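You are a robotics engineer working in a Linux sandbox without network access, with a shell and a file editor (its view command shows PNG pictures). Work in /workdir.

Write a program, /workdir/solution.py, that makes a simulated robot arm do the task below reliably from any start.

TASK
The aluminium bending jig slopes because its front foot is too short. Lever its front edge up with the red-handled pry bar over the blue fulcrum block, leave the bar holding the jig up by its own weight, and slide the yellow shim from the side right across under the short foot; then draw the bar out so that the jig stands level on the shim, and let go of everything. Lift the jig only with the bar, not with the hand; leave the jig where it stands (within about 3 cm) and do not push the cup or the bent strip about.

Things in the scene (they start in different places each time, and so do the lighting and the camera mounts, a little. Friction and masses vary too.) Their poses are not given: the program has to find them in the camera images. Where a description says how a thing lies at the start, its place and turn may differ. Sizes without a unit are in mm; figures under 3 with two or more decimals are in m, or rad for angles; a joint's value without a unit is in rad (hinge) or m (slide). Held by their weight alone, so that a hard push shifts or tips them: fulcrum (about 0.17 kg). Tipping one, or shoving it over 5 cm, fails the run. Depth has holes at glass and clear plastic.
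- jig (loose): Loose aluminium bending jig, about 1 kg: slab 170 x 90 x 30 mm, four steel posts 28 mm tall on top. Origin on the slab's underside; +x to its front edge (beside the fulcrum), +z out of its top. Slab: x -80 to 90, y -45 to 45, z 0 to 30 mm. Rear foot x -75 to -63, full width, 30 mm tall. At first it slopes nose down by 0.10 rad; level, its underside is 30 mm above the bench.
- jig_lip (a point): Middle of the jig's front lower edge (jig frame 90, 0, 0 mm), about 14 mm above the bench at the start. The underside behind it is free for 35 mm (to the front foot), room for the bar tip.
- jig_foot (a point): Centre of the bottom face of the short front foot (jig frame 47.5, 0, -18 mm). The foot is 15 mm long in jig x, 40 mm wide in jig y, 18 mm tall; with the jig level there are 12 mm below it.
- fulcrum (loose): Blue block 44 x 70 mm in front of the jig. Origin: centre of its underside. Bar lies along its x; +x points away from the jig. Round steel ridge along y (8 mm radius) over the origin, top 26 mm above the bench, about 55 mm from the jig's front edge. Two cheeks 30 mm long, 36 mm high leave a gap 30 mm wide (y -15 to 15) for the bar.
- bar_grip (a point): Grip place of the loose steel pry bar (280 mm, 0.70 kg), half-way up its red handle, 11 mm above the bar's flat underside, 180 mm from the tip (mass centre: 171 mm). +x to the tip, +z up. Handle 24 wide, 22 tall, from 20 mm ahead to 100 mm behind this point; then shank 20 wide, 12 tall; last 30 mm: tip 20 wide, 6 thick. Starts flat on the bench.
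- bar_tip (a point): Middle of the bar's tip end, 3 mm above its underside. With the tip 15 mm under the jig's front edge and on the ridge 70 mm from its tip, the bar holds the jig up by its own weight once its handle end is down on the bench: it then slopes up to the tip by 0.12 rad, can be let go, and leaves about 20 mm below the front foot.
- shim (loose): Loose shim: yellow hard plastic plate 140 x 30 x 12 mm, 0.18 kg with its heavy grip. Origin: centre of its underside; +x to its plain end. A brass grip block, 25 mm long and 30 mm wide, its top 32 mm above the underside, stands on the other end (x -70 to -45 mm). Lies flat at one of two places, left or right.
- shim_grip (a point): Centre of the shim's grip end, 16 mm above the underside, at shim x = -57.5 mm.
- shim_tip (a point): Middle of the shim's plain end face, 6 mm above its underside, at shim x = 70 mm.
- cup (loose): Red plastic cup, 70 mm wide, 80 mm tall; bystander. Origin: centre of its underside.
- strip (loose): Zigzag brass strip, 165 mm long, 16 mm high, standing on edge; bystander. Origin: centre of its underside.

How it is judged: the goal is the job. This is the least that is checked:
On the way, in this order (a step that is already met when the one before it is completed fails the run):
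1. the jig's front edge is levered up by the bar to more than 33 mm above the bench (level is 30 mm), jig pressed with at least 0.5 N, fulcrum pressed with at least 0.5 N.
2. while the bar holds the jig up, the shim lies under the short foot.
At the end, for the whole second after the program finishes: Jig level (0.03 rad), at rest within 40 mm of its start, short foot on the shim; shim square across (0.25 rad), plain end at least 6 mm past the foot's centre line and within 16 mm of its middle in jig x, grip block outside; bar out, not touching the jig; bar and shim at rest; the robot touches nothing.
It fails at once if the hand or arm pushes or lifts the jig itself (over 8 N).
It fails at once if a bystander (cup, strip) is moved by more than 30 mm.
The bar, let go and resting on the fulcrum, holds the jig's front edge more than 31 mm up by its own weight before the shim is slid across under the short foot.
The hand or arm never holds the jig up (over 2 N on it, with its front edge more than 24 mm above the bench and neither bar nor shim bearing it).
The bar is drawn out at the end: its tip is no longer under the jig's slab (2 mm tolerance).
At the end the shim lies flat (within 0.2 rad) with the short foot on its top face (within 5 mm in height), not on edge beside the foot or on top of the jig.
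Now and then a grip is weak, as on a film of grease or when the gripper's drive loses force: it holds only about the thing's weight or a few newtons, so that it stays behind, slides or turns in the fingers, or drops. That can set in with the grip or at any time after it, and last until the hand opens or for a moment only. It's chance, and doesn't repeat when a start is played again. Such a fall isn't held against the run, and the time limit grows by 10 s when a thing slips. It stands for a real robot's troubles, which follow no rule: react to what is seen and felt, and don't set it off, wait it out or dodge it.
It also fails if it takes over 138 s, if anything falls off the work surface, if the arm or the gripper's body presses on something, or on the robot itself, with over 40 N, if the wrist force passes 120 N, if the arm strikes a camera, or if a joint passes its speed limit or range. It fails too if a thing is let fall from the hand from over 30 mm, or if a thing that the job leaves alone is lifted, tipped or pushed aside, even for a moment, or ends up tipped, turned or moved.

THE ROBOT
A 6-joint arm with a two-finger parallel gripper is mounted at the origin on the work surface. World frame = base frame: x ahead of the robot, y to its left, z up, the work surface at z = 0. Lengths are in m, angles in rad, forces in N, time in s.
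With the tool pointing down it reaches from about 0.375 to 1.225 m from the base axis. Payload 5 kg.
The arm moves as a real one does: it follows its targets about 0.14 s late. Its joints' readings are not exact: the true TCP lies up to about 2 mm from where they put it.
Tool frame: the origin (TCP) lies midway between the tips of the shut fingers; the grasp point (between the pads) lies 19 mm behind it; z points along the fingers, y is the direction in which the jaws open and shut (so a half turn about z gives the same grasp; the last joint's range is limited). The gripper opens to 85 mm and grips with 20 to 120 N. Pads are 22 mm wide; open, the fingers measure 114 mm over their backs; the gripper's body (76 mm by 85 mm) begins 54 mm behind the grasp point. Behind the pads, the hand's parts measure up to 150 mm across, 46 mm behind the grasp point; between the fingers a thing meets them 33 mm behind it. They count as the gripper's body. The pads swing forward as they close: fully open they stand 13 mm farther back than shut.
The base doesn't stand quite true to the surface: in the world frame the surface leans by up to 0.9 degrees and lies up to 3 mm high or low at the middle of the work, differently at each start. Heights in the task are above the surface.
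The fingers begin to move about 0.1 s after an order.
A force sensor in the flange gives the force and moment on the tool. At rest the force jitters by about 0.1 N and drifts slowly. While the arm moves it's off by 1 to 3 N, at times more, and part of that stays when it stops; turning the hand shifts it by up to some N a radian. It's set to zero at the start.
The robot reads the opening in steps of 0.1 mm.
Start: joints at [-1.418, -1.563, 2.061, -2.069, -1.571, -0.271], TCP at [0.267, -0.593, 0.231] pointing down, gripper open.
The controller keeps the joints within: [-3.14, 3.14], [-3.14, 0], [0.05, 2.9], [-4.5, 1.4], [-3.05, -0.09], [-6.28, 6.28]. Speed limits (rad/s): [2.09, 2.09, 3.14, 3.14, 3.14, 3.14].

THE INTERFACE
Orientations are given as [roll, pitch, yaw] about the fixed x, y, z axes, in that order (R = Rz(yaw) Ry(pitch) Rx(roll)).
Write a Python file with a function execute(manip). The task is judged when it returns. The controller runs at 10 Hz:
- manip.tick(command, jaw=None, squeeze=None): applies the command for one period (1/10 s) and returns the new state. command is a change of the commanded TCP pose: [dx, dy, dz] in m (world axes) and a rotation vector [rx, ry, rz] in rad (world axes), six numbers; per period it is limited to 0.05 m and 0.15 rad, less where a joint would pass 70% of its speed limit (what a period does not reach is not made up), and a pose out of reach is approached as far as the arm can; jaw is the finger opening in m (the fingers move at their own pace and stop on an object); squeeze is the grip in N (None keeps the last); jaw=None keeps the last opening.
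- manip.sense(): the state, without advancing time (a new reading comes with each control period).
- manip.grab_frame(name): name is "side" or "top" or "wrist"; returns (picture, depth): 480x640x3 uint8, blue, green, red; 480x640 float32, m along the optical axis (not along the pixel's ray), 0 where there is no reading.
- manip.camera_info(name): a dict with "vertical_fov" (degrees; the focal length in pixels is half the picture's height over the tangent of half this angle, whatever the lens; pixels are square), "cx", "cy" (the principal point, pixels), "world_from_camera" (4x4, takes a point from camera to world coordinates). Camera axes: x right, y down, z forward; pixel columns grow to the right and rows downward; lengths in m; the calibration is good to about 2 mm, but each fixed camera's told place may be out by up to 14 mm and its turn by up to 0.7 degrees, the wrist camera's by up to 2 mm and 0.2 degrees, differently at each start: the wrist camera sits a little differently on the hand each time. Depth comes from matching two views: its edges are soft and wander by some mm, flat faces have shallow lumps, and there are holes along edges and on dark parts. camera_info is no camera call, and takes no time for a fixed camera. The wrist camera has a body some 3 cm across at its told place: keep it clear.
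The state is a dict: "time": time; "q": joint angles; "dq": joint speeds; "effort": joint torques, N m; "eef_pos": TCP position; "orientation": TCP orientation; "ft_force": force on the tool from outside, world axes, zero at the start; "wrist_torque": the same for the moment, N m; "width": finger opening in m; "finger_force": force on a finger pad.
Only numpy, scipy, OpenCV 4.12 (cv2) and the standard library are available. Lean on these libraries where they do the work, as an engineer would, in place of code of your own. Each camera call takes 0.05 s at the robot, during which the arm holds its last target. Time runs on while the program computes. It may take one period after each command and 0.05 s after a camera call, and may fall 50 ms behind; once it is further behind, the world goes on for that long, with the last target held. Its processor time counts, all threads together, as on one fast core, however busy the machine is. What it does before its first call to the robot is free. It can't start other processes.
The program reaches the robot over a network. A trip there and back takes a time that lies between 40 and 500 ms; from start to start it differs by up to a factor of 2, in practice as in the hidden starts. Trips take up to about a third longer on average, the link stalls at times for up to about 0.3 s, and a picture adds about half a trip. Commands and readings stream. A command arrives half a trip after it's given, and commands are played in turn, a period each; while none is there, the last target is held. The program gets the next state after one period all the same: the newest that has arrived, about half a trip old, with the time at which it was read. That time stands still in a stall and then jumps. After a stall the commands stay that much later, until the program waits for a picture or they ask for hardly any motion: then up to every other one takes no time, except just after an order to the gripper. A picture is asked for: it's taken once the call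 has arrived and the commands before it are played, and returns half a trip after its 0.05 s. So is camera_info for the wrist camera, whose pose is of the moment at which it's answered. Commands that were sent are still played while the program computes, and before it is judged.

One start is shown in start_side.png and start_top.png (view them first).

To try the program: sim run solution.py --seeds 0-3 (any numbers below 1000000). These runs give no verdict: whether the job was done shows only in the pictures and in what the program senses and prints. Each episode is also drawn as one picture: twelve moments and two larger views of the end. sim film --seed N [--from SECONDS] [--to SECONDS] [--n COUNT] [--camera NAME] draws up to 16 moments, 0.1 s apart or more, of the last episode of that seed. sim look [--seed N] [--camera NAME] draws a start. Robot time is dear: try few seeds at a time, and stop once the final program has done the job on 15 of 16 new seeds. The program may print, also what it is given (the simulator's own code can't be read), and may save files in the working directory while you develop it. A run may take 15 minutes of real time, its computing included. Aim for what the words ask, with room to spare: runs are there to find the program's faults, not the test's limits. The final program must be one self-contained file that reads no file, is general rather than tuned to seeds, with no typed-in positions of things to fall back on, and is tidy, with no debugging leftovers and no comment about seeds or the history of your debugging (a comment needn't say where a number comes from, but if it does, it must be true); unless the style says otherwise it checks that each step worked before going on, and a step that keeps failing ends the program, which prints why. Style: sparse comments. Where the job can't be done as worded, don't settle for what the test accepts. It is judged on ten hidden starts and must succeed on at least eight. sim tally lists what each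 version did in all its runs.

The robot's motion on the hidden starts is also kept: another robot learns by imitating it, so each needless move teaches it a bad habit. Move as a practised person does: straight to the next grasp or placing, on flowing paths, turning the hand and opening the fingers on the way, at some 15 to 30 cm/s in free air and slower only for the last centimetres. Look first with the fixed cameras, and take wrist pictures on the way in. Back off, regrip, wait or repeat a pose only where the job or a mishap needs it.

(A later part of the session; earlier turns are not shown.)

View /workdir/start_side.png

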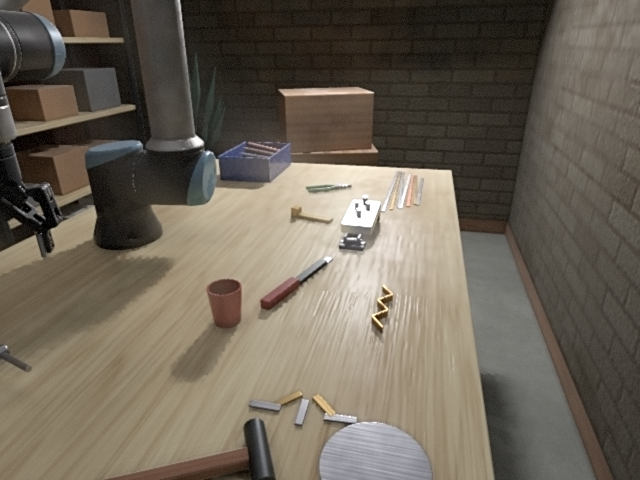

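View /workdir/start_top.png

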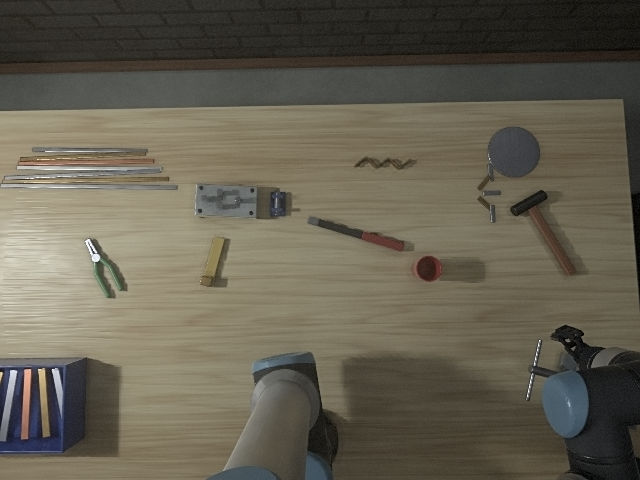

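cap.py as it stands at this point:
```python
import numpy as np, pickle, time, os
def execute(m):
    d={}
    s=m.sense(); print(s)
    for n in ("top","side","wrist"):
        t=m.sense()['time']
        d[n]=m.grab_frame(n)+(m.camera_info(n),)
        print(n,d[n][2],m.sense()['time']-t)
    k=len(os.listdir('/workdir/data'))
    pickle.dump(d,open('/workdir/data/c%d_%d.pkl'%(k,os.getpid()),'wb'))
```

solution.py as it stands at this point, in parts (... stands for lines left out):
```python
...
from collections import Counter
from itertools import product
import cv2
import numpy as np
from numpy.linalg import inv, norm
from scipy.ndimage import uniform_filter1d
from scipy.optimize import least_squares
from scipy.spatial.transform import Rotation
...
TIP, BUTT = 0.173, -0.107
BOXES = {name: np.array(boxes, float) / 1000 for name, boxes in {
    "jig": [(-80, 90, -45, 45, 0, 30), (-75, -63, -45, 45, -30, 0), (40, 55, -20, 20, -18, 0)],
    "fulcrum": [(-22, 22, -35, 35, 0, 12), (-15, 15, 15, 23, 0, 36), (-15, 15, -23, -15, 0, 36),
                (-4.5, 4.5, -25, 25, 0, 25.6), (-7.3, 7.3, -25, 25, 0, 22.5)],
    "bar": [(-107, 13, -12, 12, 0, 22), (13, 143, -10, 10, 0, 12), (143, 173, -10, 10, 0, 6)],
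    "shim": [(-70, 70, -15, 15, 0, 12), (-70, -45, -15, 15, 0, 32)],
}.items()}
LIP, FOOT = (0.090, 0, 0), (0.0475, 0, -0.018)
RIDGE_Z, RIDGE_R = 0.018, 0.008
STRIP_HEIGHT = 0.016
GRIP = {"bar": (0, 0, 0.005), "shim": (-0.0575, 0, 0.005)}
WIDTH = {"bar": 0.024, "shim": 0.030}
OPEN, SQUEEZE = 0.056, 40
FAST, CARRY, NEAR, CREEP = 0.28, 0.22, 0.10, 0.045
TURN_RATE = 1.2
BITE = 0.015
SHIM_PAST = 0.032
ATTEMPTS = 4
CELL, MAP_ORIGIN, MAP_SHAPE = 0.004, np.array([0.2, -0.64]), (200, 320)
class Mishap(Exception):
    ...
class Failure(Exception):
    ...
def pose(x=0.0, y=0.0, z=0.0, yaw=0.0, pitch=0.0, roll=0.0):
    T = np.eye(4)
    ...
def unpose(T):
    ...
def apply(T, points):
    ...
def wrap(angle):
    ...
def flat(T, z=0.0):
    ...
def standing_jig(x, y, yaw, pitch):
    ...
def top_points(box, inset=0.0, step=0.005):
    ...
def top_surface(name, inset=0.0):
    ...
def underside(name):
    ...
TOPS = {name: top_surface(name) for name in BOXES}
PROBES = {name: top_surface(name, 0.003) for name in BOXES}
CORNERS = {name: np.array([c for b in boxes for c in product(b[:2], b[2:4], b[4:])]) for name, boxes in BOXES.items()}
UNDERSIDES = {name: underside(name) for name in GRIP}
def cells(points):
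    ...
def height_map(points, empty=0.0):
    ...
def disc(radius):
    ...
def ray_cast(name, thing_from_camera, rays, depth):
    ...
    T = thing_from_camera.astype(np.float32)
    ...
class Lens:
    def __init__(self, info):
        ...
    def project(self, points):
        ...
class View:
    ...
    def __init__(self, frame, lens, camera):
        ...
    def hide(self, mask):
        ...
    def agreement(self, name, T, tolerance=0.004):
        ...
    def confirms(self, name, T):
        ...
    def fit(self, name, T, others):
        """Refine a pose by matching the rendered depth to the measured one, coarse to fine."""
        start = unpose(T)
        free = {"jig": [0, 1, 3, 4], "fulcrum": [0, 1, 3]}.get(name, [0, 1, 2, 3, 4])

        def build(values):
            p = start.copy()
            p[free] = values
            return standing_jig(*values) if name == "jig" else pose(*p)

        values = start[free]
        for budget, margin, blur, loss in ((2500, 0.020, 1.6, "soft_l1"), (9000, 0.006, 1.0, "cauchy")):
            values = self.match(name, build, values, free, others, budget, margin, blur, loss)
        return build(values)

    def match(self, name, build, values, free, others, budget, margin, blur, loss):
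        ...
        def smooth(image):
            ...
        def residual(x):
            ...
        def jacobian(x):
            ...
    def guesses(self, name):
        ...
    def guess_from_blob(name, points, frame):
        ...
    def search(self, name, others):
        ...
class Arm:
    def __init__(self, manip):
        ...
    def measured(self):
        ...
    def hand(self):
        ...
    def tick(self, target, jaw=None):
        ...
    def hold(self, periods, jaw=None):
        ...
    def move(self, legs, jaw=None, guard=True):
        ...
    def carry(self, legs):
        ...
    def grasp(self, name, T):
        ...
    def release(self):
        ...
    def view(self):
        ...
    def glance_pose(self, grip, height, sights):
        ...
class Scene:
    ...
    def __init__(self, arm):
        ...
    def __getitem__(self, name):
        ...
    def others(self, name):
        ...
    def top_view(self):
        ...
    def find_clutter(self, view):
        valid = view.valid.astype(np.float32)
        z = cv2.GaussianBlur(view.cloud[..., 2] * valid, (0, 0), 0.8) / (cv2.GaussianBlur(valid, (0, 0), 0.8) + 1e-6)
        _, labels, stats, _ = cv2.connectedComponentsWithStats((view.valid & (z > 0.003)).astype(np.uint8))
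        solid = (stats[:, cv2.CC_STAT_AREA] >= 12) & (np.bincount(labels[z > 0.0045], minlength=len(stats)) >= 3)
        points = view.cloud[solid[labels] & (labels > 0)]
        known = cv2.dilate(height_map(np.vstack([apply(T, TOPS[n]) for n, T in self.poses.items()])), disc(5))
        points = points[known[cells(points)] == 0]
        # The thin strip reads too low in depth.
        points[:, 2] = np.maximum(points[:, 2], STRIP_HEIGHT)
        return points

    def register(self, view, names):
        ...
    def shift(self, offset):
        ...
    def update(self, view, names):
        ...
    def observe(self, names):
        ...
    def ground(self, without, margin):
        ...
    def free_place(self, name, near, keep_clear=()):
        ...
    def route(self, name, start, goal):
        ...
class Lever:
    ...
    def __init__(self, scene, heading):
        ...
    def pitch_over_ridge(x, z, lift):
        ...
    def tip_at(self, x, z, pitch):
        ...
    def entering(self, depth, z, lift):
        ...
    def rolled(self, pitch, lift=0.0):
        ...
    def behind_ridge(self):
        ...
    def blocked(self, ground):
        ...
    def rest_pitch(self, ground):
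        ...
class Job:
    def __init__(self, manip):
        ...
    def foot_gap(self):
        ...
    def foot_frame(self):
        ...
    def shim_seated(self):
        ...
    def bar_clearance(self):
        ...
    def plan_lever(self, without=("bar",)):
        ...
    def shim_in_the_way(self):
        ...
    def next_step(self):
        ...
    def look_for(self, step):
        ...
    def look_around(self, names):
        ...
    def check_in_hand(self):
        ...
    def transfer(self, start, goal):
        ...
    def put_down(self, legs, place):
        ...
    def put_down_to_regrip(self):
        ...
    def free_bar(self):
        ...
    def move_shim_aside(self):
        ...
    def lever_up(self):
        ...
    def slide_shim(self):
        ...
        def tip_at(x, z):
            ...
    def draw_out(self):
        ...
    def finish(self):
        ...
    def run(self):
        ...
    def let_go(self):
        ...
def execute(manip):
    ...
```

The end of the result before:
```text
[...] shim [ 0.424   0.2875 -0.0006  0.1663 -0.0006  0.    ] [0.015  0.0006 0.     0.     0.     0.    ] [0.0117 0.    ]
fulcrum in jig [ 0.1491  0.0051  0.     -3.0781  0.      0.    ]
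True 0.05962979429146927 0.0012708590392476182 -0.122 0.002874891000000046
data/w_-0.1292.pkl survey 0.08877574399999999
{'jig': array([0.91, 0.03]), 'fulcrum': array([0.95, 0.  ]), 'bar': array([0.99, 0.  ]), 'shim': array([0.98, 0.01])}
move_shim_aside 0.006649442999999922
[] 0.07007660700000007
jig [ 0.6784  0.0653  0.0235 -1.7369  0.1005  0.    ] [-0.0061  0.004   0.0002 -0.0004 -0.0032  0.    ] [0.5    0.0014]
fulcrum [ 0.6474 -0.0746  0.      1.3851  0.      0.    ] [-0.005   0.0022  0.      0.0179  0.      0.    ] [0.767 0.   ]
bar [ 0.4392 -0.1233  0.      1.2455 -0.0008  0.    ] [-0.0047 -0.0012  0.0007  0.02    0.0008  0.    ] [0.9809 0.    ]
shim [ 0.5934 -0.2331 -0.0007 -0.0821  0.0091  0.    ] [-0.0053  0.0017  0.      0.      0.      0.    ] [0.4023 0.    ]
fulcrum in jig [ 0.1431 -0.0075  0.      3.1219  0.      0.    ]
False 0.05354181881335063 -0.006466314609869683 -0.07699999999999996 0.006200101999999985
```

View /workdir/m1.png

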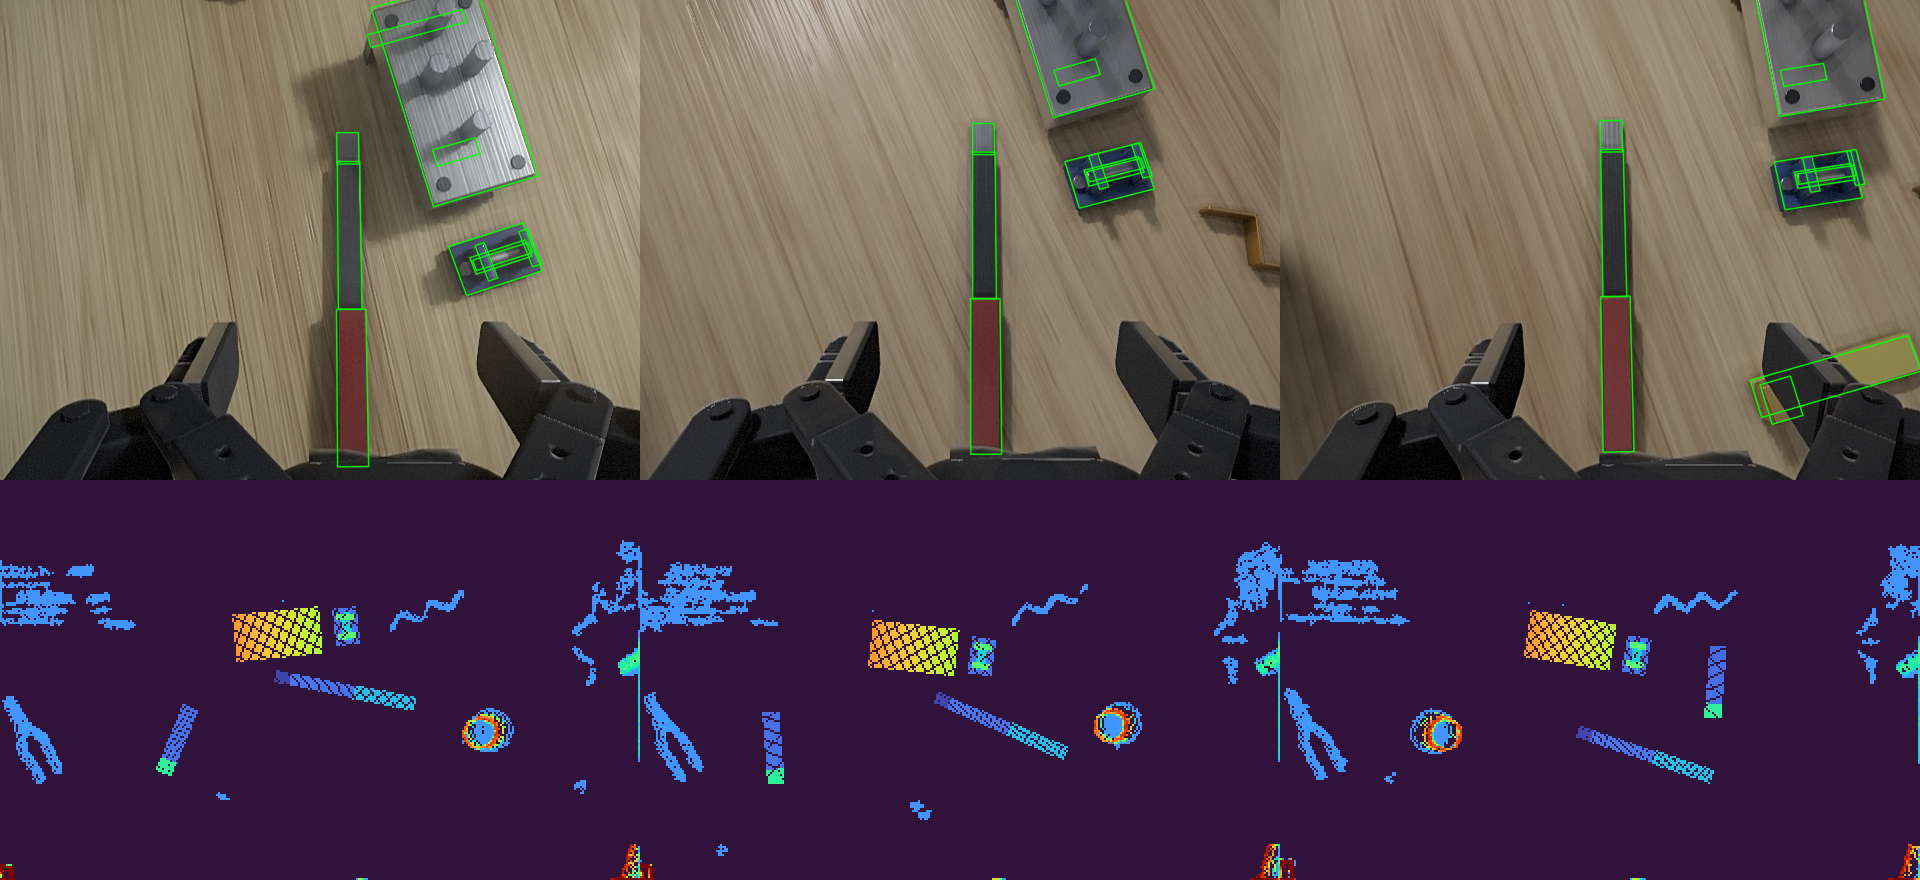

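```bash
cd /workdir; python3 - <<'E'
s=open('solution.py').read()
a=s.index("        valid = view.valid.astype(np.float32)\n        z = cv2.Gauss"); b=s.index("        # The thin strip reads")
s=s[:a]+'''        valid = view.valid.astype(np.float32)
        z = cv2.GaussianBlur(view.cloud[..., 2] * valid, (0, 0), 0.8) / (cv2.GaussianBlur(valid, (0, 0), 0.8) + 1e-6)
        crest = cv2.morphologyEx(z, cv2.MORPH_TOPHAT, disc(3))
        known = cv2.dilate(height_map(np.vstack([apply(T, TOPS[n]) for n, T in self.poses.items()])), disc(5))
        raised = view.valid & (z > 0.003) & (known[cells(view.cloud)] == 0)
        _, labels, stats, _ = cv2.connectedComponentsWithStats(raised.astype(np.uint8))
        distinct = np.bincount(labels[raised & ((crest > 0.004) | (z > 0.008))], minlength=len(stats))
        points = view.cloud[((stats[:, cv2.CC_STAT_AREA] >= 12) & (distinct >= 5))[labels]]
'''+s[b:]
s=s.replace("(9000, 0.006","(16000, 0.006")
open('solution.py','w').write(s)
E
cat > mkdev.sh <<'E'
cat solution.py devtail.py > dev.py
E
cat > devtail.py <<'E'

import pickle, time as _t, os, traceback
np.set_printoptions(precision=4,suppress=True,linewidth=200)
class Rec:
    def __init__(s,m): s.m=m; s.ev=[]
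    def tick(s,c,jaw=None,squeeze=None):
        r=s.m.tick(c,jaw=jaw,squeeze=squeeze); s.ev.append(('tick',np.array(c),jaw,r)); return r
    def sense(s):
        r=s.m.sense(); s.ev.append(('sense',r)); return r
    def grab_frame(s,n):
        r=s.m.grab_frame(n); s.ev.append(('frame',n,r)); return r
    def camera_info(s,n):
        r=s.m.camera_info(n); s.ev.append(('info',n,r)); return r
_obs=Scene.observe
def obs(self,names):
    r=_obs(self,names); j=self['jig']
    t='t%.1f jigpitch %.3f'%(self.arm.state['time'],unpose(j)[4])
    if not hasattr(self,'j0'): self.j0=j; self.f0=self['fulcrum']; t+=' '+str({n:np.round(unpose(T)[[0,1,3]],3).tolist() for n,T in self.poses.items()})
    else:
        t+=' jigmoved %s'%np.round(unpose(inv(flat(self.j0))@j)[[0,1,3]]*1000,1)
        if 'fulcrum' in names: t+=' fulmoved %s'%np.round(unpose(inv(self.f0)@self['fulcrum'])[[0,1,3]]*1000,1)
        if 'bar' in names: t+=' tip %s'%np.round(apply(inv(j)@self['bar'],(TIP,0,.006))*1000,1)
        if 'shim' in names: t+=' shimtip %s'%np.round(unpose(inv(flat(j))@self['shim']@pose(.07))[:5]*1000,1)
    print(t,r or ''); return r
Scene.observe=obs
_cih=Job.check_in_hand
def cih(self):
    r=_cih(self); print('t%.1f inhand'%self.arm.state['time'],self.arm.held,np.round(unpose(self.arm.in_hand@pose(*GRIP[self.arm.held]))[:5]*1000,1),r); return r
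Job.check_in_hand=cih
_ex=execute
def execute(manip):
    m=Rec(manip)
    try: _ex(m)
    except Exception: print(traceback.format_exc())
    fn='/workdir/data/r_%d.pkl'%(len(os.listdir('/workdir/data'))*1000+os.getpid()%1000)
    pickle.dump(m.ev,open(fn,'wb')); print(fn)
E
export OMP_NUM_THREADS=1 OPENBLAS_NUM_THREADS=1; python3 t1.py >/dev/null; sh mkdev.sh; sim run dev.py --seeds 10
```

View /workdir/m1.png

```text
seed 10: ran (34.49 s, 0.33 s of it while the program computed)
  peaks (forces smoothed over 0.04 s; joint_speed as a share of its limit): {'wrist_N': 11.36, 'joint_speed': 0.5}
  printed:
    t4.0 jigpitch 0.101 {'jig': [0.663, 0.097, -1.679], 'fulcrum': [0.645, -0.048, 1.425], 'bar': [0.493, -0.115, 1.161], 'shim': [0.462, 0.369, 0.075]} 
    t8.3 inhand bar [ 3.3 -0.1 -0.6 21.8 -0.1] True
    t15.2 jigpitch -0.076 jigmoved [-5.1  0.5  4.4] shimtip [-259.6 -161.4   -0.  1772.1    1.1] 
    t20.2 inhand shim [  1.8   1.1  -0.5 -22.9   1. ] True
    t25.6 jigpitch -0.072 jigmoved [-4.6 -0.3  4.7] fulmoved [-1.3 -0.2 -9.5] tip [77.7  0.5  0.5] shimtip [  51.2   30.8   -0.9 1558.9    8.3] 
    t32.4 jigpitch 0.002 jigmoved [-2.7  0.4 -4.6] fulmoved [-0.6 -0.2  2.7] tip [196.3  19.1 -23.4] shimtip [  49.2   30.9   -0.9 1557.6    9.1] 
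    done: the jig stands level on the shim
    /workdir/data/r_5365.pkl
seed 10 drawn, picture: /workdir/pics/film_6_10.png
1 run
```

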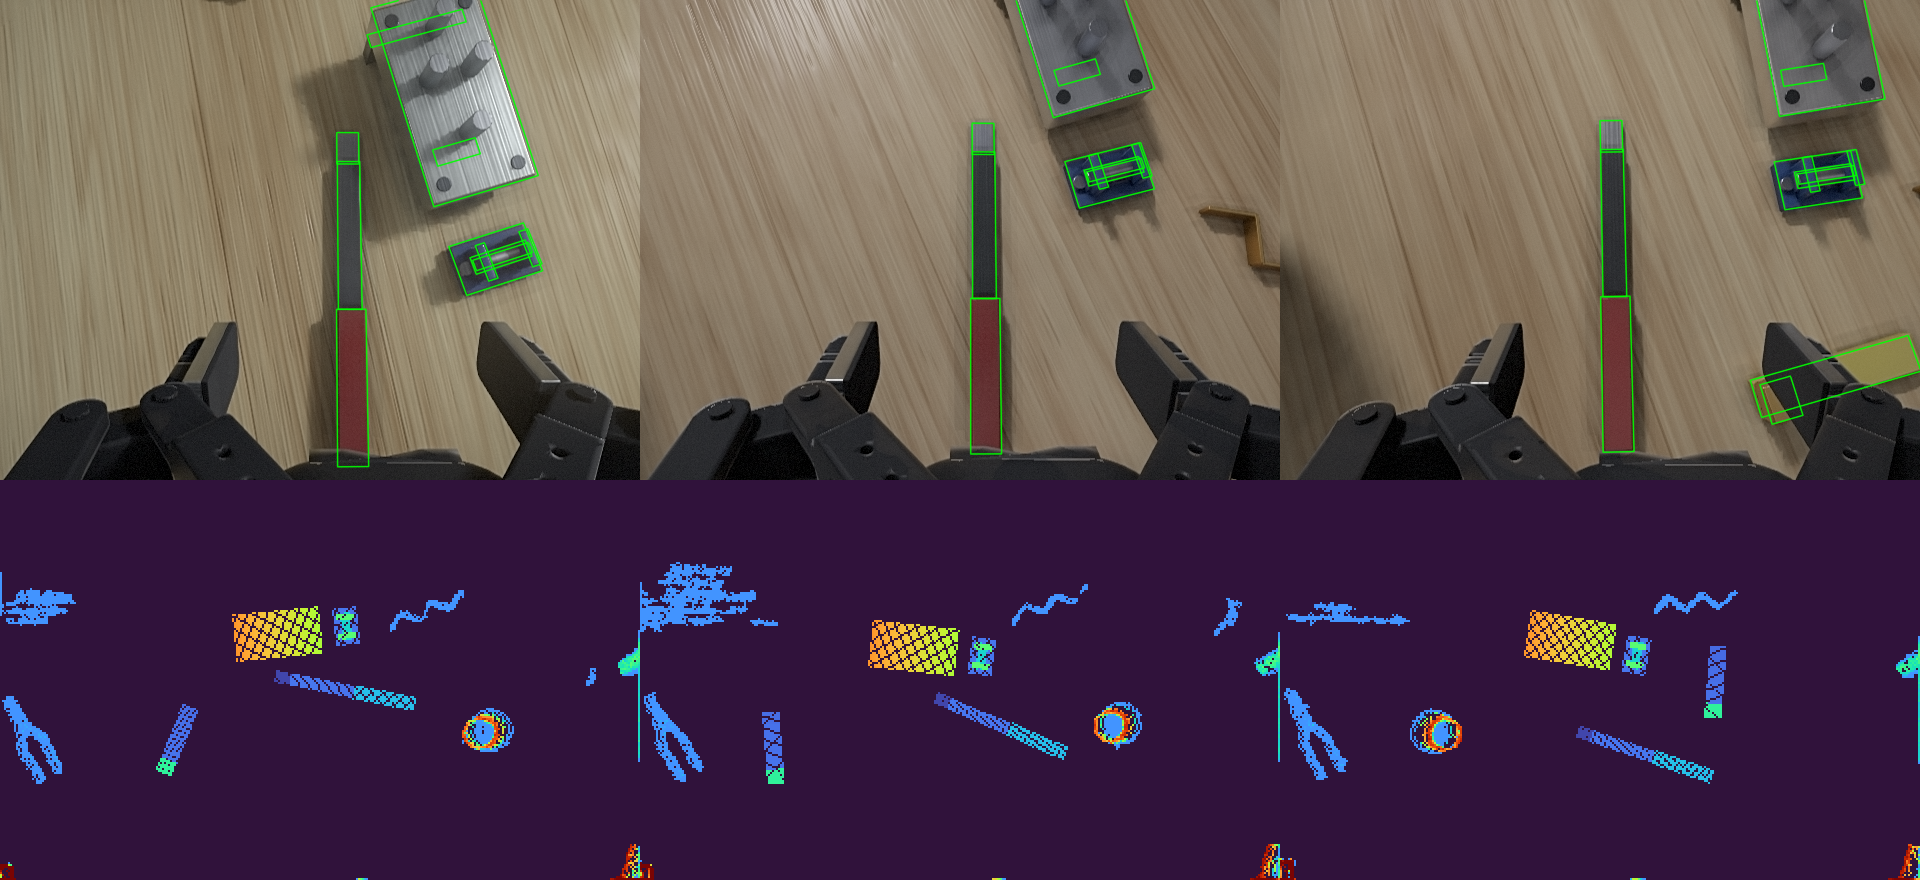

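View /workdir/pics/film_6_10.png

```bash
cd /workdir; cat > lg.py <<'E'
import pickle,sys,numpy as np,cv2
import solution as S
np.set_printoptions(precision=1,suppress=True,linewidth=200,floatmode='fixed')
ev=pickle.load(open(sys.argv[1],'rb')); a,b=(float(x) for x in sys.argv[2:4]) if len(sys.argv)>2 else (0,0)
st=int(sys.argv[4]) if len(sys.argv)>4 else 1
ims=[];t=0;k=0
for e in ev:
    if e[0]=='tick':
        s=e[3]; t=s['time']; k+=1
        if a<=t<=b and k%st==0:
            p=S.unpose(S.pose(*s['eef_pos'],*s['orientation'][::-1])@S.pose(roll=np.pi))
            print('%.2f'%t,'v%3.0f'%(np.linalg.norm(e[1][:3])*1e4),e[2],p[:3]*1000,'%.2f %.3f'%(p[3],p[4]),s['ft_force'],s['wrist_torque']*10,'w%.1f f%.1f'%(s['width']*1000,s['finger_force']))
    elif e[0]=='frame':
        if a<=t<=b: print('frame',e[1])
        im=e[2][0].copy(); cv2.putText(im,'%.1f'%t,(5,20),0,.7,(0,255,0),2); ims.append(im)
while len(ims)%4: ims.append(ims[0]*0)
cv2.imwrite('m1.png',cv2.resize(np.vstack([np.hstack(ims[i:i+4]) for i in range(0,len(ims),4)]),None,fx=.75,fy=.75,interpolation=cv2.INTER_AREA))
E
python3 lg.py data/r_5365.pkl 3 33 2
```

View /workdir/m1.png

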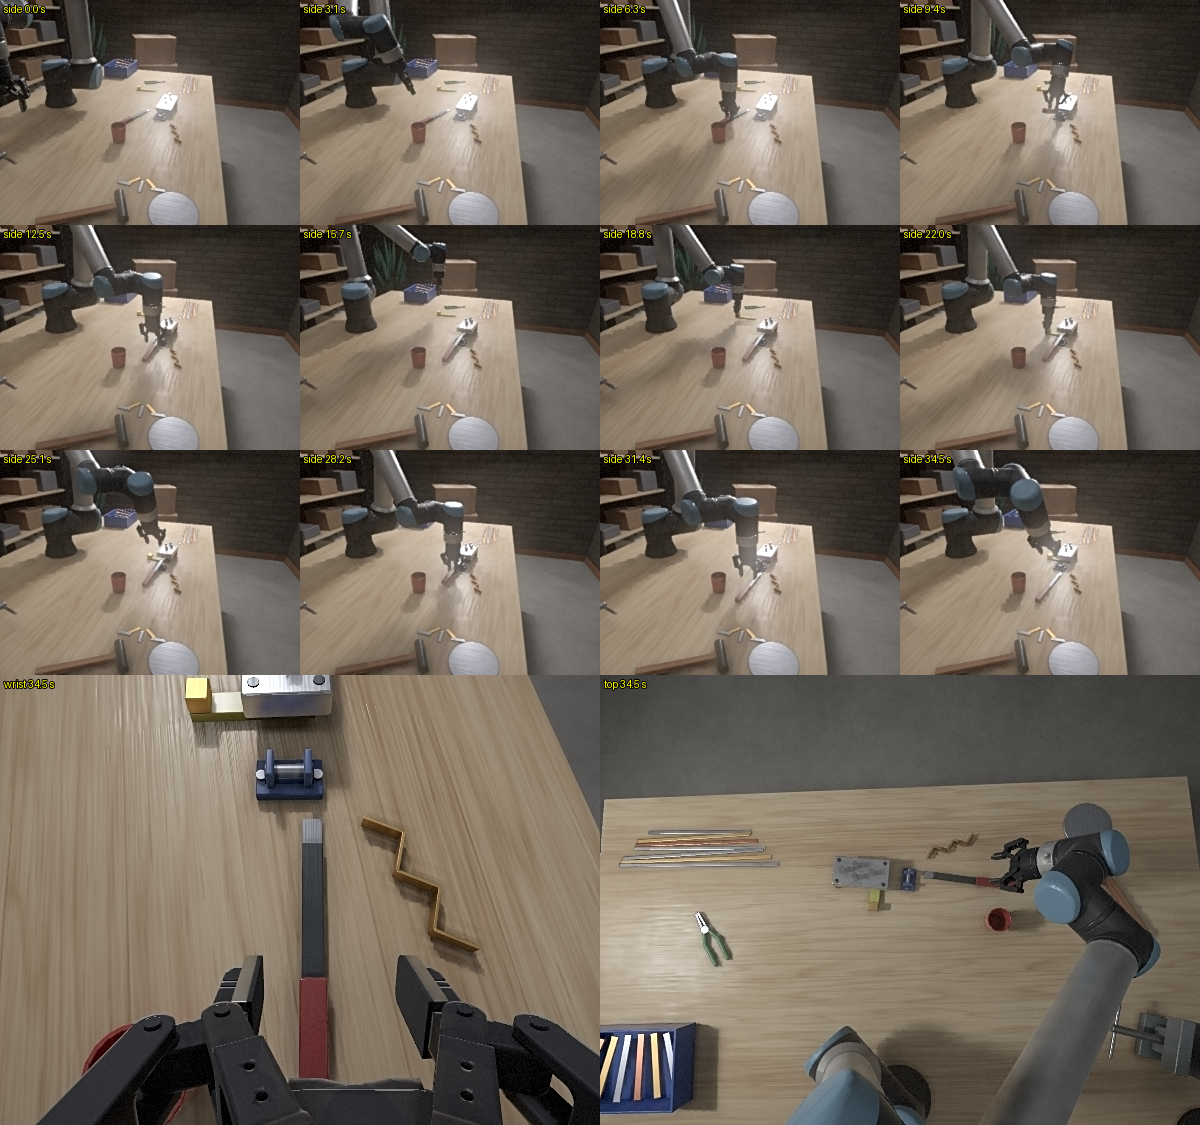

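```text
3.04 v143 0.056 [ 439.1 -223.9  191.8] 0.62 -0.383 [ 1.2 -1.6 -1.3] [-4.1  6.5  0.8] w56.0 f0.0
3.24 v 16 0.056 [ 461.8 -175.2  186.6] 0.85 -0.434 [ 0.8 -1.6 -0.3] [-6.3  5.7  0.8] w56.0 f0.0
3.40 v  0 None [ 476.9 -142.2  183.1] 1.01 -0.468 [ 3.2 -1.3 -0.6] [-7.2  4.7  0.9] w56.0 f0.0
frame wrist
4.28 v107 0.056 [ 490.5 -112.3  180.0] 1.15 -0.500 [ 2.5 -1.6 -0.1] [-8.9  4.2  0.9] w56.0 f0.0
4.49 v240 0.056 [ 490.5 -112.3  180.0] 1.15 -0.500 [ 2.7 -1.5  0.1] [-8.9  4.2  0.9] w56.0 f0.0
4.59 v239 0.056 [ 490.5 -112.4  179.7] 1.15 -0.499 [ 2.5 -2.6  0.0] [-8.9  4.2  0.9] w56.0 f0.0
4.80 v165 0.056 [ 490.9 -112.9  167.4] 1.15 -0.447 [ 1.6 -2.4  1.5] [-8.4  3.7  0.5] w56.0 f0.0
5.09 v 90 0.056 [ 492.4 -114.5  109.5] 1.16 -0.213 [ 2.4 -1.8 -0.7] [-3.7  1.6  0.6] w56.0 f0.0
5.28 v 29 0.056 [ 493.0 -114.6   76.4] 1.16 -0.095 [ 2.2 -2.0  0.2] [-1.2  1.3  0.6] w56.0 f0.0
5.49 v  0 0.0 [ 493.7 -115.5   43.7] 1.16 -0.020 [ 2.1 -0.5 -1.1] [ 0.3 -0.1  0.3] w56.0 f0.0
5.65 v  0 0.0 [ 493.5 -115.3   23.3] 1.16 -0.005 [ 1.5 -1.5  0.0] [ 0.1 -0.2  0.1] w56.0 f0.0
5.79 v  0 0.0 [ 493.2 -115.3   12.2] 1.16 -0.003 [ 1.3 -2.0 -0.5] [ 0.0 -0.0  0.2] w56.0 f0.0
6.10 v 50 None [ 493.2 -115.3    5.8] 1.16 -0.002 [ 2.3 -1.8 -0.6] [0.2 0.2 0.5] w44.0 f0.0
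6.29 v111 None [ 493.6 -115.5    6.0] 1.16 -0.002 [ 1.4 -0.4  7.6] [2.5 2.2 0.3] w23.2 f40.0
6.50 v112 None [ 493.5 -115.4    6.1] 1.16 -0.002 [ 2.9 -1.7 -4.3] [-1.5 -2.6  0.5] w23.2 f39.3
6.70 v167 None [ 492.7 -115.0   11.0] 1.16 -0.002 [ 2.4 -2.2 -7.7] [0.3 0.3 0.3] w23.0 f39.5
6.90 v218 None [ 493.2 -115.2   27.8] 1.16 -0.002 [ 1.3 -1.7 -7.5] [0.4 0.4 0.4] w23.0 f39.5
7.10 v210 None [ 498.6 -118.3   49.0] 1.17 -0.002 [ 0.5 -1.5 -7.2] [1.3 1.9 0.1] w23.0 f39.5
7.27 v110 None [ 514.6 -127.7   59.6] 1.20 -0.002 [ 0.4 -2.5 -6.1] [ 1.1  1.8 -0.0] w23.0 f39.5
7.49 v  9 None [ 551.9 -149.7   65.1] 1.28 0.022 [ 0.8 -1.8 -6.1] [ 0.7 -0.2 -0.1] w23.0 f39.5
7.69 v  0 None [ 588.0 -170.7   72.1] 1.35 0.090 [ 3.7 -3.4 -6.3] [ 2.9 -2.1  0.3] w23.0 f39.5
frame wrist
8.53 v 38 None [ 624.8 -191.2   82.9] 1.43 0.194 [ 2.0 -1.3 -6.4] [ 7.8 -1.1  0.1] w23.0 f39.5
8.70 v 82 None [ 624.9 -191.2   83.0] 1.43 0.194 [ 2.1 -1.2 -6.4] [ 7.8 -1.2  0.1] w23.0 f39.5
8.82 v 69 None [ 624.9 -191.2   83.0] 1.43 0.195 [ 2.0 -1.8 -6.8] [ 7.4 -1.0  0.1] w23.0 f39.5
9.12 v 48 None [ 626.0 -183.0   86.4] 1.42 0.266 [ 2.3 -3.5 -6.6] [ 9.7 -1.2 -0.3] w23.0 f39.5
9.28 v 42 None [ 627.6 -172.0   90.0] 1.42 0.354 [ 1.8 -2.3 -7.7] [14.3 -1.8 -0.3] w23.0 f39.5
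9.48 v 33 None [ 629.6 -157.6   91.4] 1.41 0.444 [ 2.4 -2.6 -7.4] [18.6 -2.4 -0.4] w23.0 f39.6
9.67 v 28 None [ 630.7 -150.2   86.8] 1.41 0.455 [ 1.9 -1.1 -5.7] [18.1 -2.9 -0.4] w23.0 f39.6
9.92 v 36 None [ 631.2 -145.4   77.7] 1.41 0.413 [ 1.7 -2.0 -6.1] [16.3 -2.6 -0.4] w23.0 f39.6
10.08 v 45 None [ 631.5 -143.2   72.6] 1.41 0.384 [ 1.0 -2.2 -6.2] [15.3 -2.4 -0.4] w23.0 f39.6
10.27 v 45 None [ 631.6 -141.6   67.5] 1.41 0.350 [ 1.8 -2.1 -6.0] [14.2 -2.0 -0.1] w23.0 f39.5
10.51 v 45 None [ 631.4 -142.4   59.1] 1.41 0.280 [ 1.8 -3.0 -5.5] [ 7.8 -0.3  0.0] w23.0 f39.8
10.72 v 44 None [ 631.0 -144.9   50.1] 1.41 0.192 [ 1.8 -1.7 -3.2] [6.9 0.8 0.6] w23.0 f39.9
10.92 v 25 None [ 630.6 -146.5   41.6] 1.41 0.108 [ 1.3  0.1 -3.2] [8.1 0.3 0.5] w23.0 f40.0
11.11 v  4 None [ 630.4 -147.4   33.1] 1.40 0.024 [ 1.6  0.6 -1.8] [8.1 0.0 0.8] w23.0 f40.0
11.12 v  0 0.056 [ 630.3 -147.5   32.4] 1.40 0.016 [ 2.5  0.8 -2.2] [8.2 0.3 1.0] w23.0 f40.1
11.52 v  0 0.056 [ 630.2 -148.0   19.9] 1.40 -0.109 [ 2.2 -0.9 -2.0] [1.4 0.5 1.0] w23.0 f40.2
11.66 v 21 0.056 [ 630.3 -147.9   19.0] 1.40 -0.119 [ 2.0 -0.4 -2.0] [0.1 1.4 1.3] w23.0 f40.2
11.89 v 94 0.056 [ 630.5 -148.1   18.8] 1.40 -0.122 [ 2.2 -1.3  0.2] [-2.4  0.4  0.4] w48.8 f0.0
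12.03 v190 0.056 [ 630.5 -148.0   18.8] 1.40 -0.122 [ 2.5 -1.3  0.0] [-2.4  0.4  0.4] w56.0 f0.0
12.32 v258 0.056 [ 630.3 -148.9   26.4] 1.40 -0.123 [ 2.3 -2.7 -1.6] [-2.1  0.5  0.3] w56.0 f0.0
12.47 v263 0.056 [ 629.4 -148.0   41.2] 1.40 -0.123 [ 1.2 -1.9 -1.4] [-3.3  0.1  0.3] w56.0 f0.0
12.72 v280 0.056 [ 620.4 -128.2   81.9] 1.40 -0.122 [ 2.7 -2.4 -0.3] [-3.3 -0.1  0.2] w56.0 f0.0
12.91 v280 0.056 [605.7 -93.5 111.1] 1.37 -0.118 [ 5.1 -2.5  1.8] [-2.6  0.4  0.6] w56.0 f0.0
13.04 v280 0.056 [592.9 -63.6 123.2] 1.31 -0.112 [ 1.0 -1.2 -0.9] [-1.2  0.9  0.3] w56.0 f0.0
13.32 v280 0.056 [565.4  -0.5 131.0] 1.14 -0.094 [ 2.2 -2.5 -0.1] [-1.3  1.2  0.5] w56.0 f0.0
13.52 v280 0.056 [545.2  46.5 134.1] 1.00 -0.079 [ 2.1 -1.6  1.5] [-1.7  0.9  0.6] w56.0 f0.0
13.72 v280 0.056 [522.3  99.6 137.5] 0.85 -0.063 [ 1.5 -2.3  0.2] [-1.0  1.0  0.6] w56.0 f0.0
13.88 v280 0.056 [504.7 140.2 140.0] 0.73 -0.051 [ 1.8 -2.2 -1.3] [-0.5  1.0  0.8] w56.0 f0.0
14.09 v228 0.056 [481.6 193.6 143.4] 0.57 -0.035 [ 1.3 -2.0  0.1] [-0.3  0.8  0.7] w56.0 f0.0
14.28 v 94 0.056 [460.3 242.7 146.6] 0.43 -0.021 [ 0.9 -1.0  1.1] [-0.2  0.4  0.3] w56.0 f0.0
14.48 v  0 None [438.2 293.9 149.9] 0.28 -0.006 [ 1.0 -2.8 -0.7] [0.6 0.4 0.8] w56.0 f0.0
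frame wrist
frame top
15.82 v 40 0.056 [407.0 364.5 154.4] 0.08 0.014 [ 0.4 -1.8 -0.6] [ 0.5 -0.3  0.6] w56.0 f0.0
16.02 v173 0.056 [407.0 364.5 154.4] 0.08 0.014 [ 0.5 -2.0 -0.7] [ 0.4 -0.3  0.5] w56.0 f0.0
16.23 v237 0.056 [407.0 364.6 151.2] 0.08 0.014 [ 0.5 -2.4  1.0] [ 0.4 -0.2  0.5] w56.0 f0.0
16.43 v162 0.056 [406.8 364.5 130.1] 0.08 0.013 [ 0.9 -1.0  1.1] [ 0.1 -0.1  0.5] w56.0 f0.0
16.61 v 88 0.056 [406.0 364.3  91.9] 0.09 0.014 [-0.0 -0.9  1.3] [ 0.1 -0.1  0.6] w56.0 f0.0
16.75 v 27 0.056 [405.0 364.0  61.8] 0.09 0.015 [ 0.6 -2.0  0.4] [-0.0 -0.1  0.4] w56.0 f0.0
17.01 v  0 0.0 [404.1 364.0  25.8] 0.10 0.015 [ 0.4 -1.7 -0.9] [ 0.2 -0.3  0.4] w56.0 f0.0
17.12 v  0 0.0 [403.9 364.0  17.3] 0.10 0.015 [ 0.0 -2.0 -0.6] [ 0.3 -0.2  0.6] w56.0 f0.0
17.43 v  0 0.0 [403.8 364.1   9.9] 0.10 0.015 [ 0.5 -2.6 -0.1] [ 0.3 -0.3  0.6] w53.6 f0.0
17.62 v 47 None [404.1 364.2   9.9] 0.10 0.014 [-0.6 -2.3  2.6] [-0.5  2.3  0.5] w29.6 f39.8
17.82 v113 None [404.1 364.2   9.8] 0.10 0.014 [-0.3 -2.3  3.7] [-0.3  0.9  0.5] w29.6 f39.8
18.02 v204 None [403.8 363.8  12.2] 0.10 0.015 [ 0.2 -1.9 -1.9] [0.3 0.1 0.4] w29.6 f39.3
18.19 v220 None [404.8 359.9  19.2] 0.09 0.015 [ 0.3 -1.6 -2.0] [1.5 0.5 0.7] w29.6 f39.3
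18.42 v220 None [410.4 335.4  28.9] 0.08 0.014 [-0.0 -0.2 -1.3] [1.2 0.2 0.3] w29.6 f39.3
18.63 v220 None [419.7 292.8  30.8] 0.05 0.014 [-0.7 -1.3 -3.7] [ 0.2 -0.0  0.3] w29.6 f39.3
18.77 v220 None [425.8 264.3  30.6] 0.03 0.014 [-0.9 -1.1 -2.5] [0.1 0.1 0.4] w29.6 f39.3
19.00 v200 None [436.6 214.2  30.1] -0.01 0.015 [ 0.8 -1.6 -2.3] [0.1 0.3 0.6] w29.6 f39.3
19.23 v 97 None [447.1 165.9  29.7] -0.04 0.015 [ 0.4 -3.1 -2.2] [0.2 0.1 0.5] w29.6 f39.3
19.42 v 14 None [456.0 125.1  29.1] -0.07 0.015 [ 0.0 -1.4 -1.0] [-0.1 -0.2  0.2] w29.6 f39.3
19.57 v  0 None [462.1  96.6  27.2] -0.09 0.015 [ 0.6 -1.7 -1.9] [-1.2 -0.3  0.3] w29.6 f39.3
frame wrist
20.45 v 38 None [466.9  73.1  20.8] -0.10 0.015 [-0.2 -1.5 -1.5] [0.2 0.1 0.3] w29.6 f39.3
20.63 v 81 None [466.8  73.1  20.8] -0.10 0.015 [-0.3 -1.6 -1.4] [0.2 0.1 0.3] w29.6 f39.3
20.82 v 88 None [467.8  72.9  20.1] -0.10 0.015 [-0.5 -1.9 -1.7] [0.3 0.5 0.4] w29.6 f39.3
21.02 v 80 None [475.1  71.7  16.1] -0.09 0.014 [-0.5 -1.7 -1.1] [0.2 0.6 0.4] w29.6 f39.3
21.20 v 80 None [486.1  70.1  12.0] -0.09 0.014 [-0.9 -2.7 -1.5] [0.3 0.6 0.5] w29.6 f39.3
21.42 v 72 None [503.8  68.1   9.1] -0.08 0.014 [-0.4 -1.3 -2.0] [ 0.3 -0.1  0.4] w29.6 f39.3
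21.61 v 42 None [519.4  66.4   8.5] -0.08 0.013 [-1.1 -0.8 -1.8] [0.1 0.1 0.3] w29.6 f39.3
21.85 v 11 None [538.5  64.4   8.2] -0.08 0.013 [ 0.7 -1.8 -2.3] [ 0.3 -0.0  0.6] w29.6 f39.3
22.04 v  0 None [551.6  63.0   7.6] -0.08 0.013 [-0.1 -2.2 -1.5] [ 0.2 -0.3  0.5] w29.6 f39.3
22.21 v  0 0.056 [558.8  62.3   6.9] -0.08 0.013 [ 0.2 -1.8 -2.2] [ 0.2 -0.4  0.4] w29.6 f39.3
22.45 v  0 0.056 [562.2  61.9   6.5] -0.08 0.013 [-1.5 -1.5  4.0] [0.5 5.2 0.4] w29.6 f39.9
22.54 v 57 0.056 [562.4  61.9   6.5] -0.08 0.013 [ 0.1 -1.1 -0.6] [1.2 0.3 0.5] w31.0 f0.3
22.86 v156 0.056 [562.4  61.9   6.4] -0.08 0.013 [ 0.0 -1.6  0.1] [ 0.1 -0.2  0.4] w56.0 f0.0
23.02 v234 0.056 [562.3  61.9   8.4] -0.08 0.013 [ 0.4 -1.1 -0.6] [ 0.1 -0.2  0.4] w56.0 f0.0
23.25 v198 0.056 [562.7  61.2  25.3] -0.08 0.014 [ 0.3 -2.7 -1.2] [ 0.7 -0.4  0.7] w56.0 f0.0
23.44 v152 0.056 [565.2  55.4  58.0] -0.08 0.014 [-0.5 -1.2 -0.3] [ 0.7 -0.2  0.6] w56.0 f0.0
23.58 v151 0.056 [569.0  45.9  87.9] -0.06 0.008 [ 0.8 -0.6  1.4] [ 0.5 -0.0  0.3] w56.0 f0.0
23.82 v151 0.056 [578.1  20.2 125.0] 0.07 -0.038 [-0.3 -0.9 -0.5] [0.5 0.5 0.4] w56.0 f0.0
24.06 v151 0.056 [588.2 -10.7 138.5] 0.31 -0.119 [ 1.3 -2.6 -1.0] [-0.3  2.3  0.7] w56.0 f0.0
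24.15 v151 0.056 [592.3 -23.3 142.2] 0.41 -0.154 [ 1.1 -1.5 -0.6] [-0.8  2.8  0.5] w56.0 f0.0
24.44 v124 0.056 [605.0 -61.4 153.2] 0.72 -0.262 [ 1.3 -1.0  0.7] [-3.2  4.3  1.1] w56.0 f0.0
24.63 v 53 0.056 [613.8 -87.6 160.7] 0.94 -0.336 [ 3.0 -0.1  0.1] [-5.5  4.1  0.9] w56.0 f0.0
24.82 v  0 None [ 622.7 -114.0  168.3] 1.15 -0.411 [ 2.1 -2.9 -0.8] [-7.7  3.2  0.6] w56.0 f0.0
frame wrist
25.79 v 40 0.056 [ 633.3 -146.1  177.9] 1.42 -0.505 [ 2.6 -1.1 -0.8] [-9.6  1.5  0.7] w56.0 f0.0
25.96 v173 0.056 [ 633.3 -146.1  177.9] 1.42 -0.505 [ 2.3 -1.1 -0.9] [-9.5  1.5  0.7] w56.0 f0.0
26.18 v254 0.056 [ 633.2 -146.5  174.2] 1.42 -0.491 [ 3.0 -1.4  1.1] [-9.7  1.2  1.0] w56.0 f0.0
26.27 v186 0.056 [ 632.8 -146.9  167.7] 1.42 -0.469 [ 1.7 -1.9  0.5] [-8.9  1.5  0.7] w56.0 f0.0
26.55 v109 0.056 [ 630.3 -149.8  115.4] 1.41 -0.291 [ 3.5 -0.2 -0.9] [-5.8  0.3  0.3] w56.0 f0.0
26.72 v 41 0.056 [ 629.3 -150.5   88.9] 1.41 -0.211 [ 3.5 -2.4  1.1] [-4.1  0.5  0.4] w56.0 f0.0
26.98 v  0 0.0 [ 628.1 -148.5   45.3] 1.41 -0.138 [ 1.4 -1.2 -0.3] [-2.5  0.5  0.4] w56.0 f0.0
27.18 v  0 0.0 [ 628.1 -146.2   25.5] 1.41 -0.132 [ 2.8 -0.9  0.6] [-2.7  0.5  0.5] w56.0 f0.0
27.38 v  0 0.0 [ 628.1 -145.3   18.7] 1.41 -0.132 [ 1.8 -1.9 -0.5] [-2.4  0.5  0.1] w54.7 f0.0
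27.56 v 22 None [ 628.2 -145.3   18.0] 1.41 -0.132 [ 2.3 -1.2 -0.2] [-2.5  0.5  0.4] w29.0 f0.0
27.70 v 49 None [ 628.6 -145.6   18.3] 1.41 -0.131 [ 2.1 -2.6  3.7] [-4.2 -0.2 -1.5] w23.2 f39.0
27.93 v 45 None [ 628.3 -145.6   18.5] 1.40 -0.126 [ 3.4 -3.8 -4.0] [-9.2 -2.4 -1.6] w23.2 f39.2
28.13 v 45 None [ 628.2 -145.7   22.5] 1.41 -0.083 [ 2.4 -5.9 -1.9] [-9.9 -1.7 -1.1] w23.2 f39.2
28.38 v 72 None [ 628.4 -145.4   32.8] 1.41 0.021 [ 3.0 -2.9 -3.3] [-3.1 -1.7 -0.4] w23.2 f39.2
28.57 v106 None [ 627.9 -146.7   39.7] 1.41 0.088 [ 2.7 -0.3 -5.4] [ 7.0 -1.0  0.2] w23.2 f39.3
28.77 v168 None [ 626.7 -153.8   44.8] 1.41 0.120 [ 1.9 -1.4 -6.8] [ 6.1 -1.0 -0.0] w23.0 f39.4
28.98 v171 None [ 624.7 -167.3   48.4] 1.41 0.102 [ 2.3 -0.9 -6.4] [ 5.7 -0.4  0.1] w23.0 f39.4
29.15 v 96 None [ 624.6 -183.8   50.4] 1.41 0.055 [ 2.2 -0.5 -6.9] [ 3.5 -0.2  0.1] w23.0 f39.4
29.38 v 83 None [ 628.6 -219.3   51.1] 1.41 0.003 [ 1.3 -1.2 -6.5] [-0.1  0.1  0.3] w23.0 f39.4
29.57 v 46 None [ 632.8 -252.0   46.7] 1.41 -0.004 [ 1.7 -2.9 -6.9] [-2.0 -0.1  0.3] w23.0 f39.4
29.77 v 12 None [ 634.5 -266.8   33.6] 1.41 -0.005 [ 1.8 -2.5 -6.7] [-1.2 -0.1  0.3] w23.0 f39.4
29.96 v  0 None [ 634.4 -268.6   18.7] 1.41 -0.005 [ 1.7 -1.1 -6.9] [-0.2 -0.2  0.2] w23.0 f39.4
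30.17 v  0 0.056 [ 634.2 -268.6    7.8] 1.41 -0.005 [ 2.6 -2.0 -7.2] [0.1 0.0 0.2] w23.0 f39.4
30.37 v  0 0.056 [ 634.2 -268.6    4.3] 1.41 -0.005 [ 2.9 -1.7 -6.9] [0.2 0.1 0.3] w23.0 f39.4
30.57 v 57 0.056 [ 634.6 -268.9    4.4] 1.41 -0.005 [ 2.4 -1.8  0.8] [0.0 0.1 0.3] w45.1 f0.0
30.76 v155 0.056 [ 634.7 -268.9    4.4] 1.41 -0.005 [ 2.8 -1.5  0.6] [-0.0  0.1  0.4] w56.0 f0.0
30.94 v232 0.056 [ 634.6 -268.9    6.1] 1.41 -0.005 [ 2.4 -1.5  0.0] [-0.0  0.1  0.3] w56.0 f0.0
31.18 v262 0.056 [ 634.8 -268.8   23.2] 1.41 -0.015 [ 2.4 -0.5 -2.3] [0.5 0.3 0.2] w56.0 f0.0
31.30 v145 0.056 [ 635.1 -268.9   41.2] 1.41 -0.051 [ 2.5 -0.0 -0.5] [-0.1  0.2  0.3] w56.0 f0.0
31.59 v 19 0.056 [ 636.2 -269.4  107.3] 1.40 -0.296 [ 2.1 -2.5 -0.1] [-5.8  0.8  0.5] w56.0 f0.0
31.77 v  0 None [ 636.7 -270.1  147.6] 1.40 -0.470 [ 2.1 -1.4  0.8] [-9.1  1.5  0.8] w56.0 f0.0
frame wrist
frame top
```

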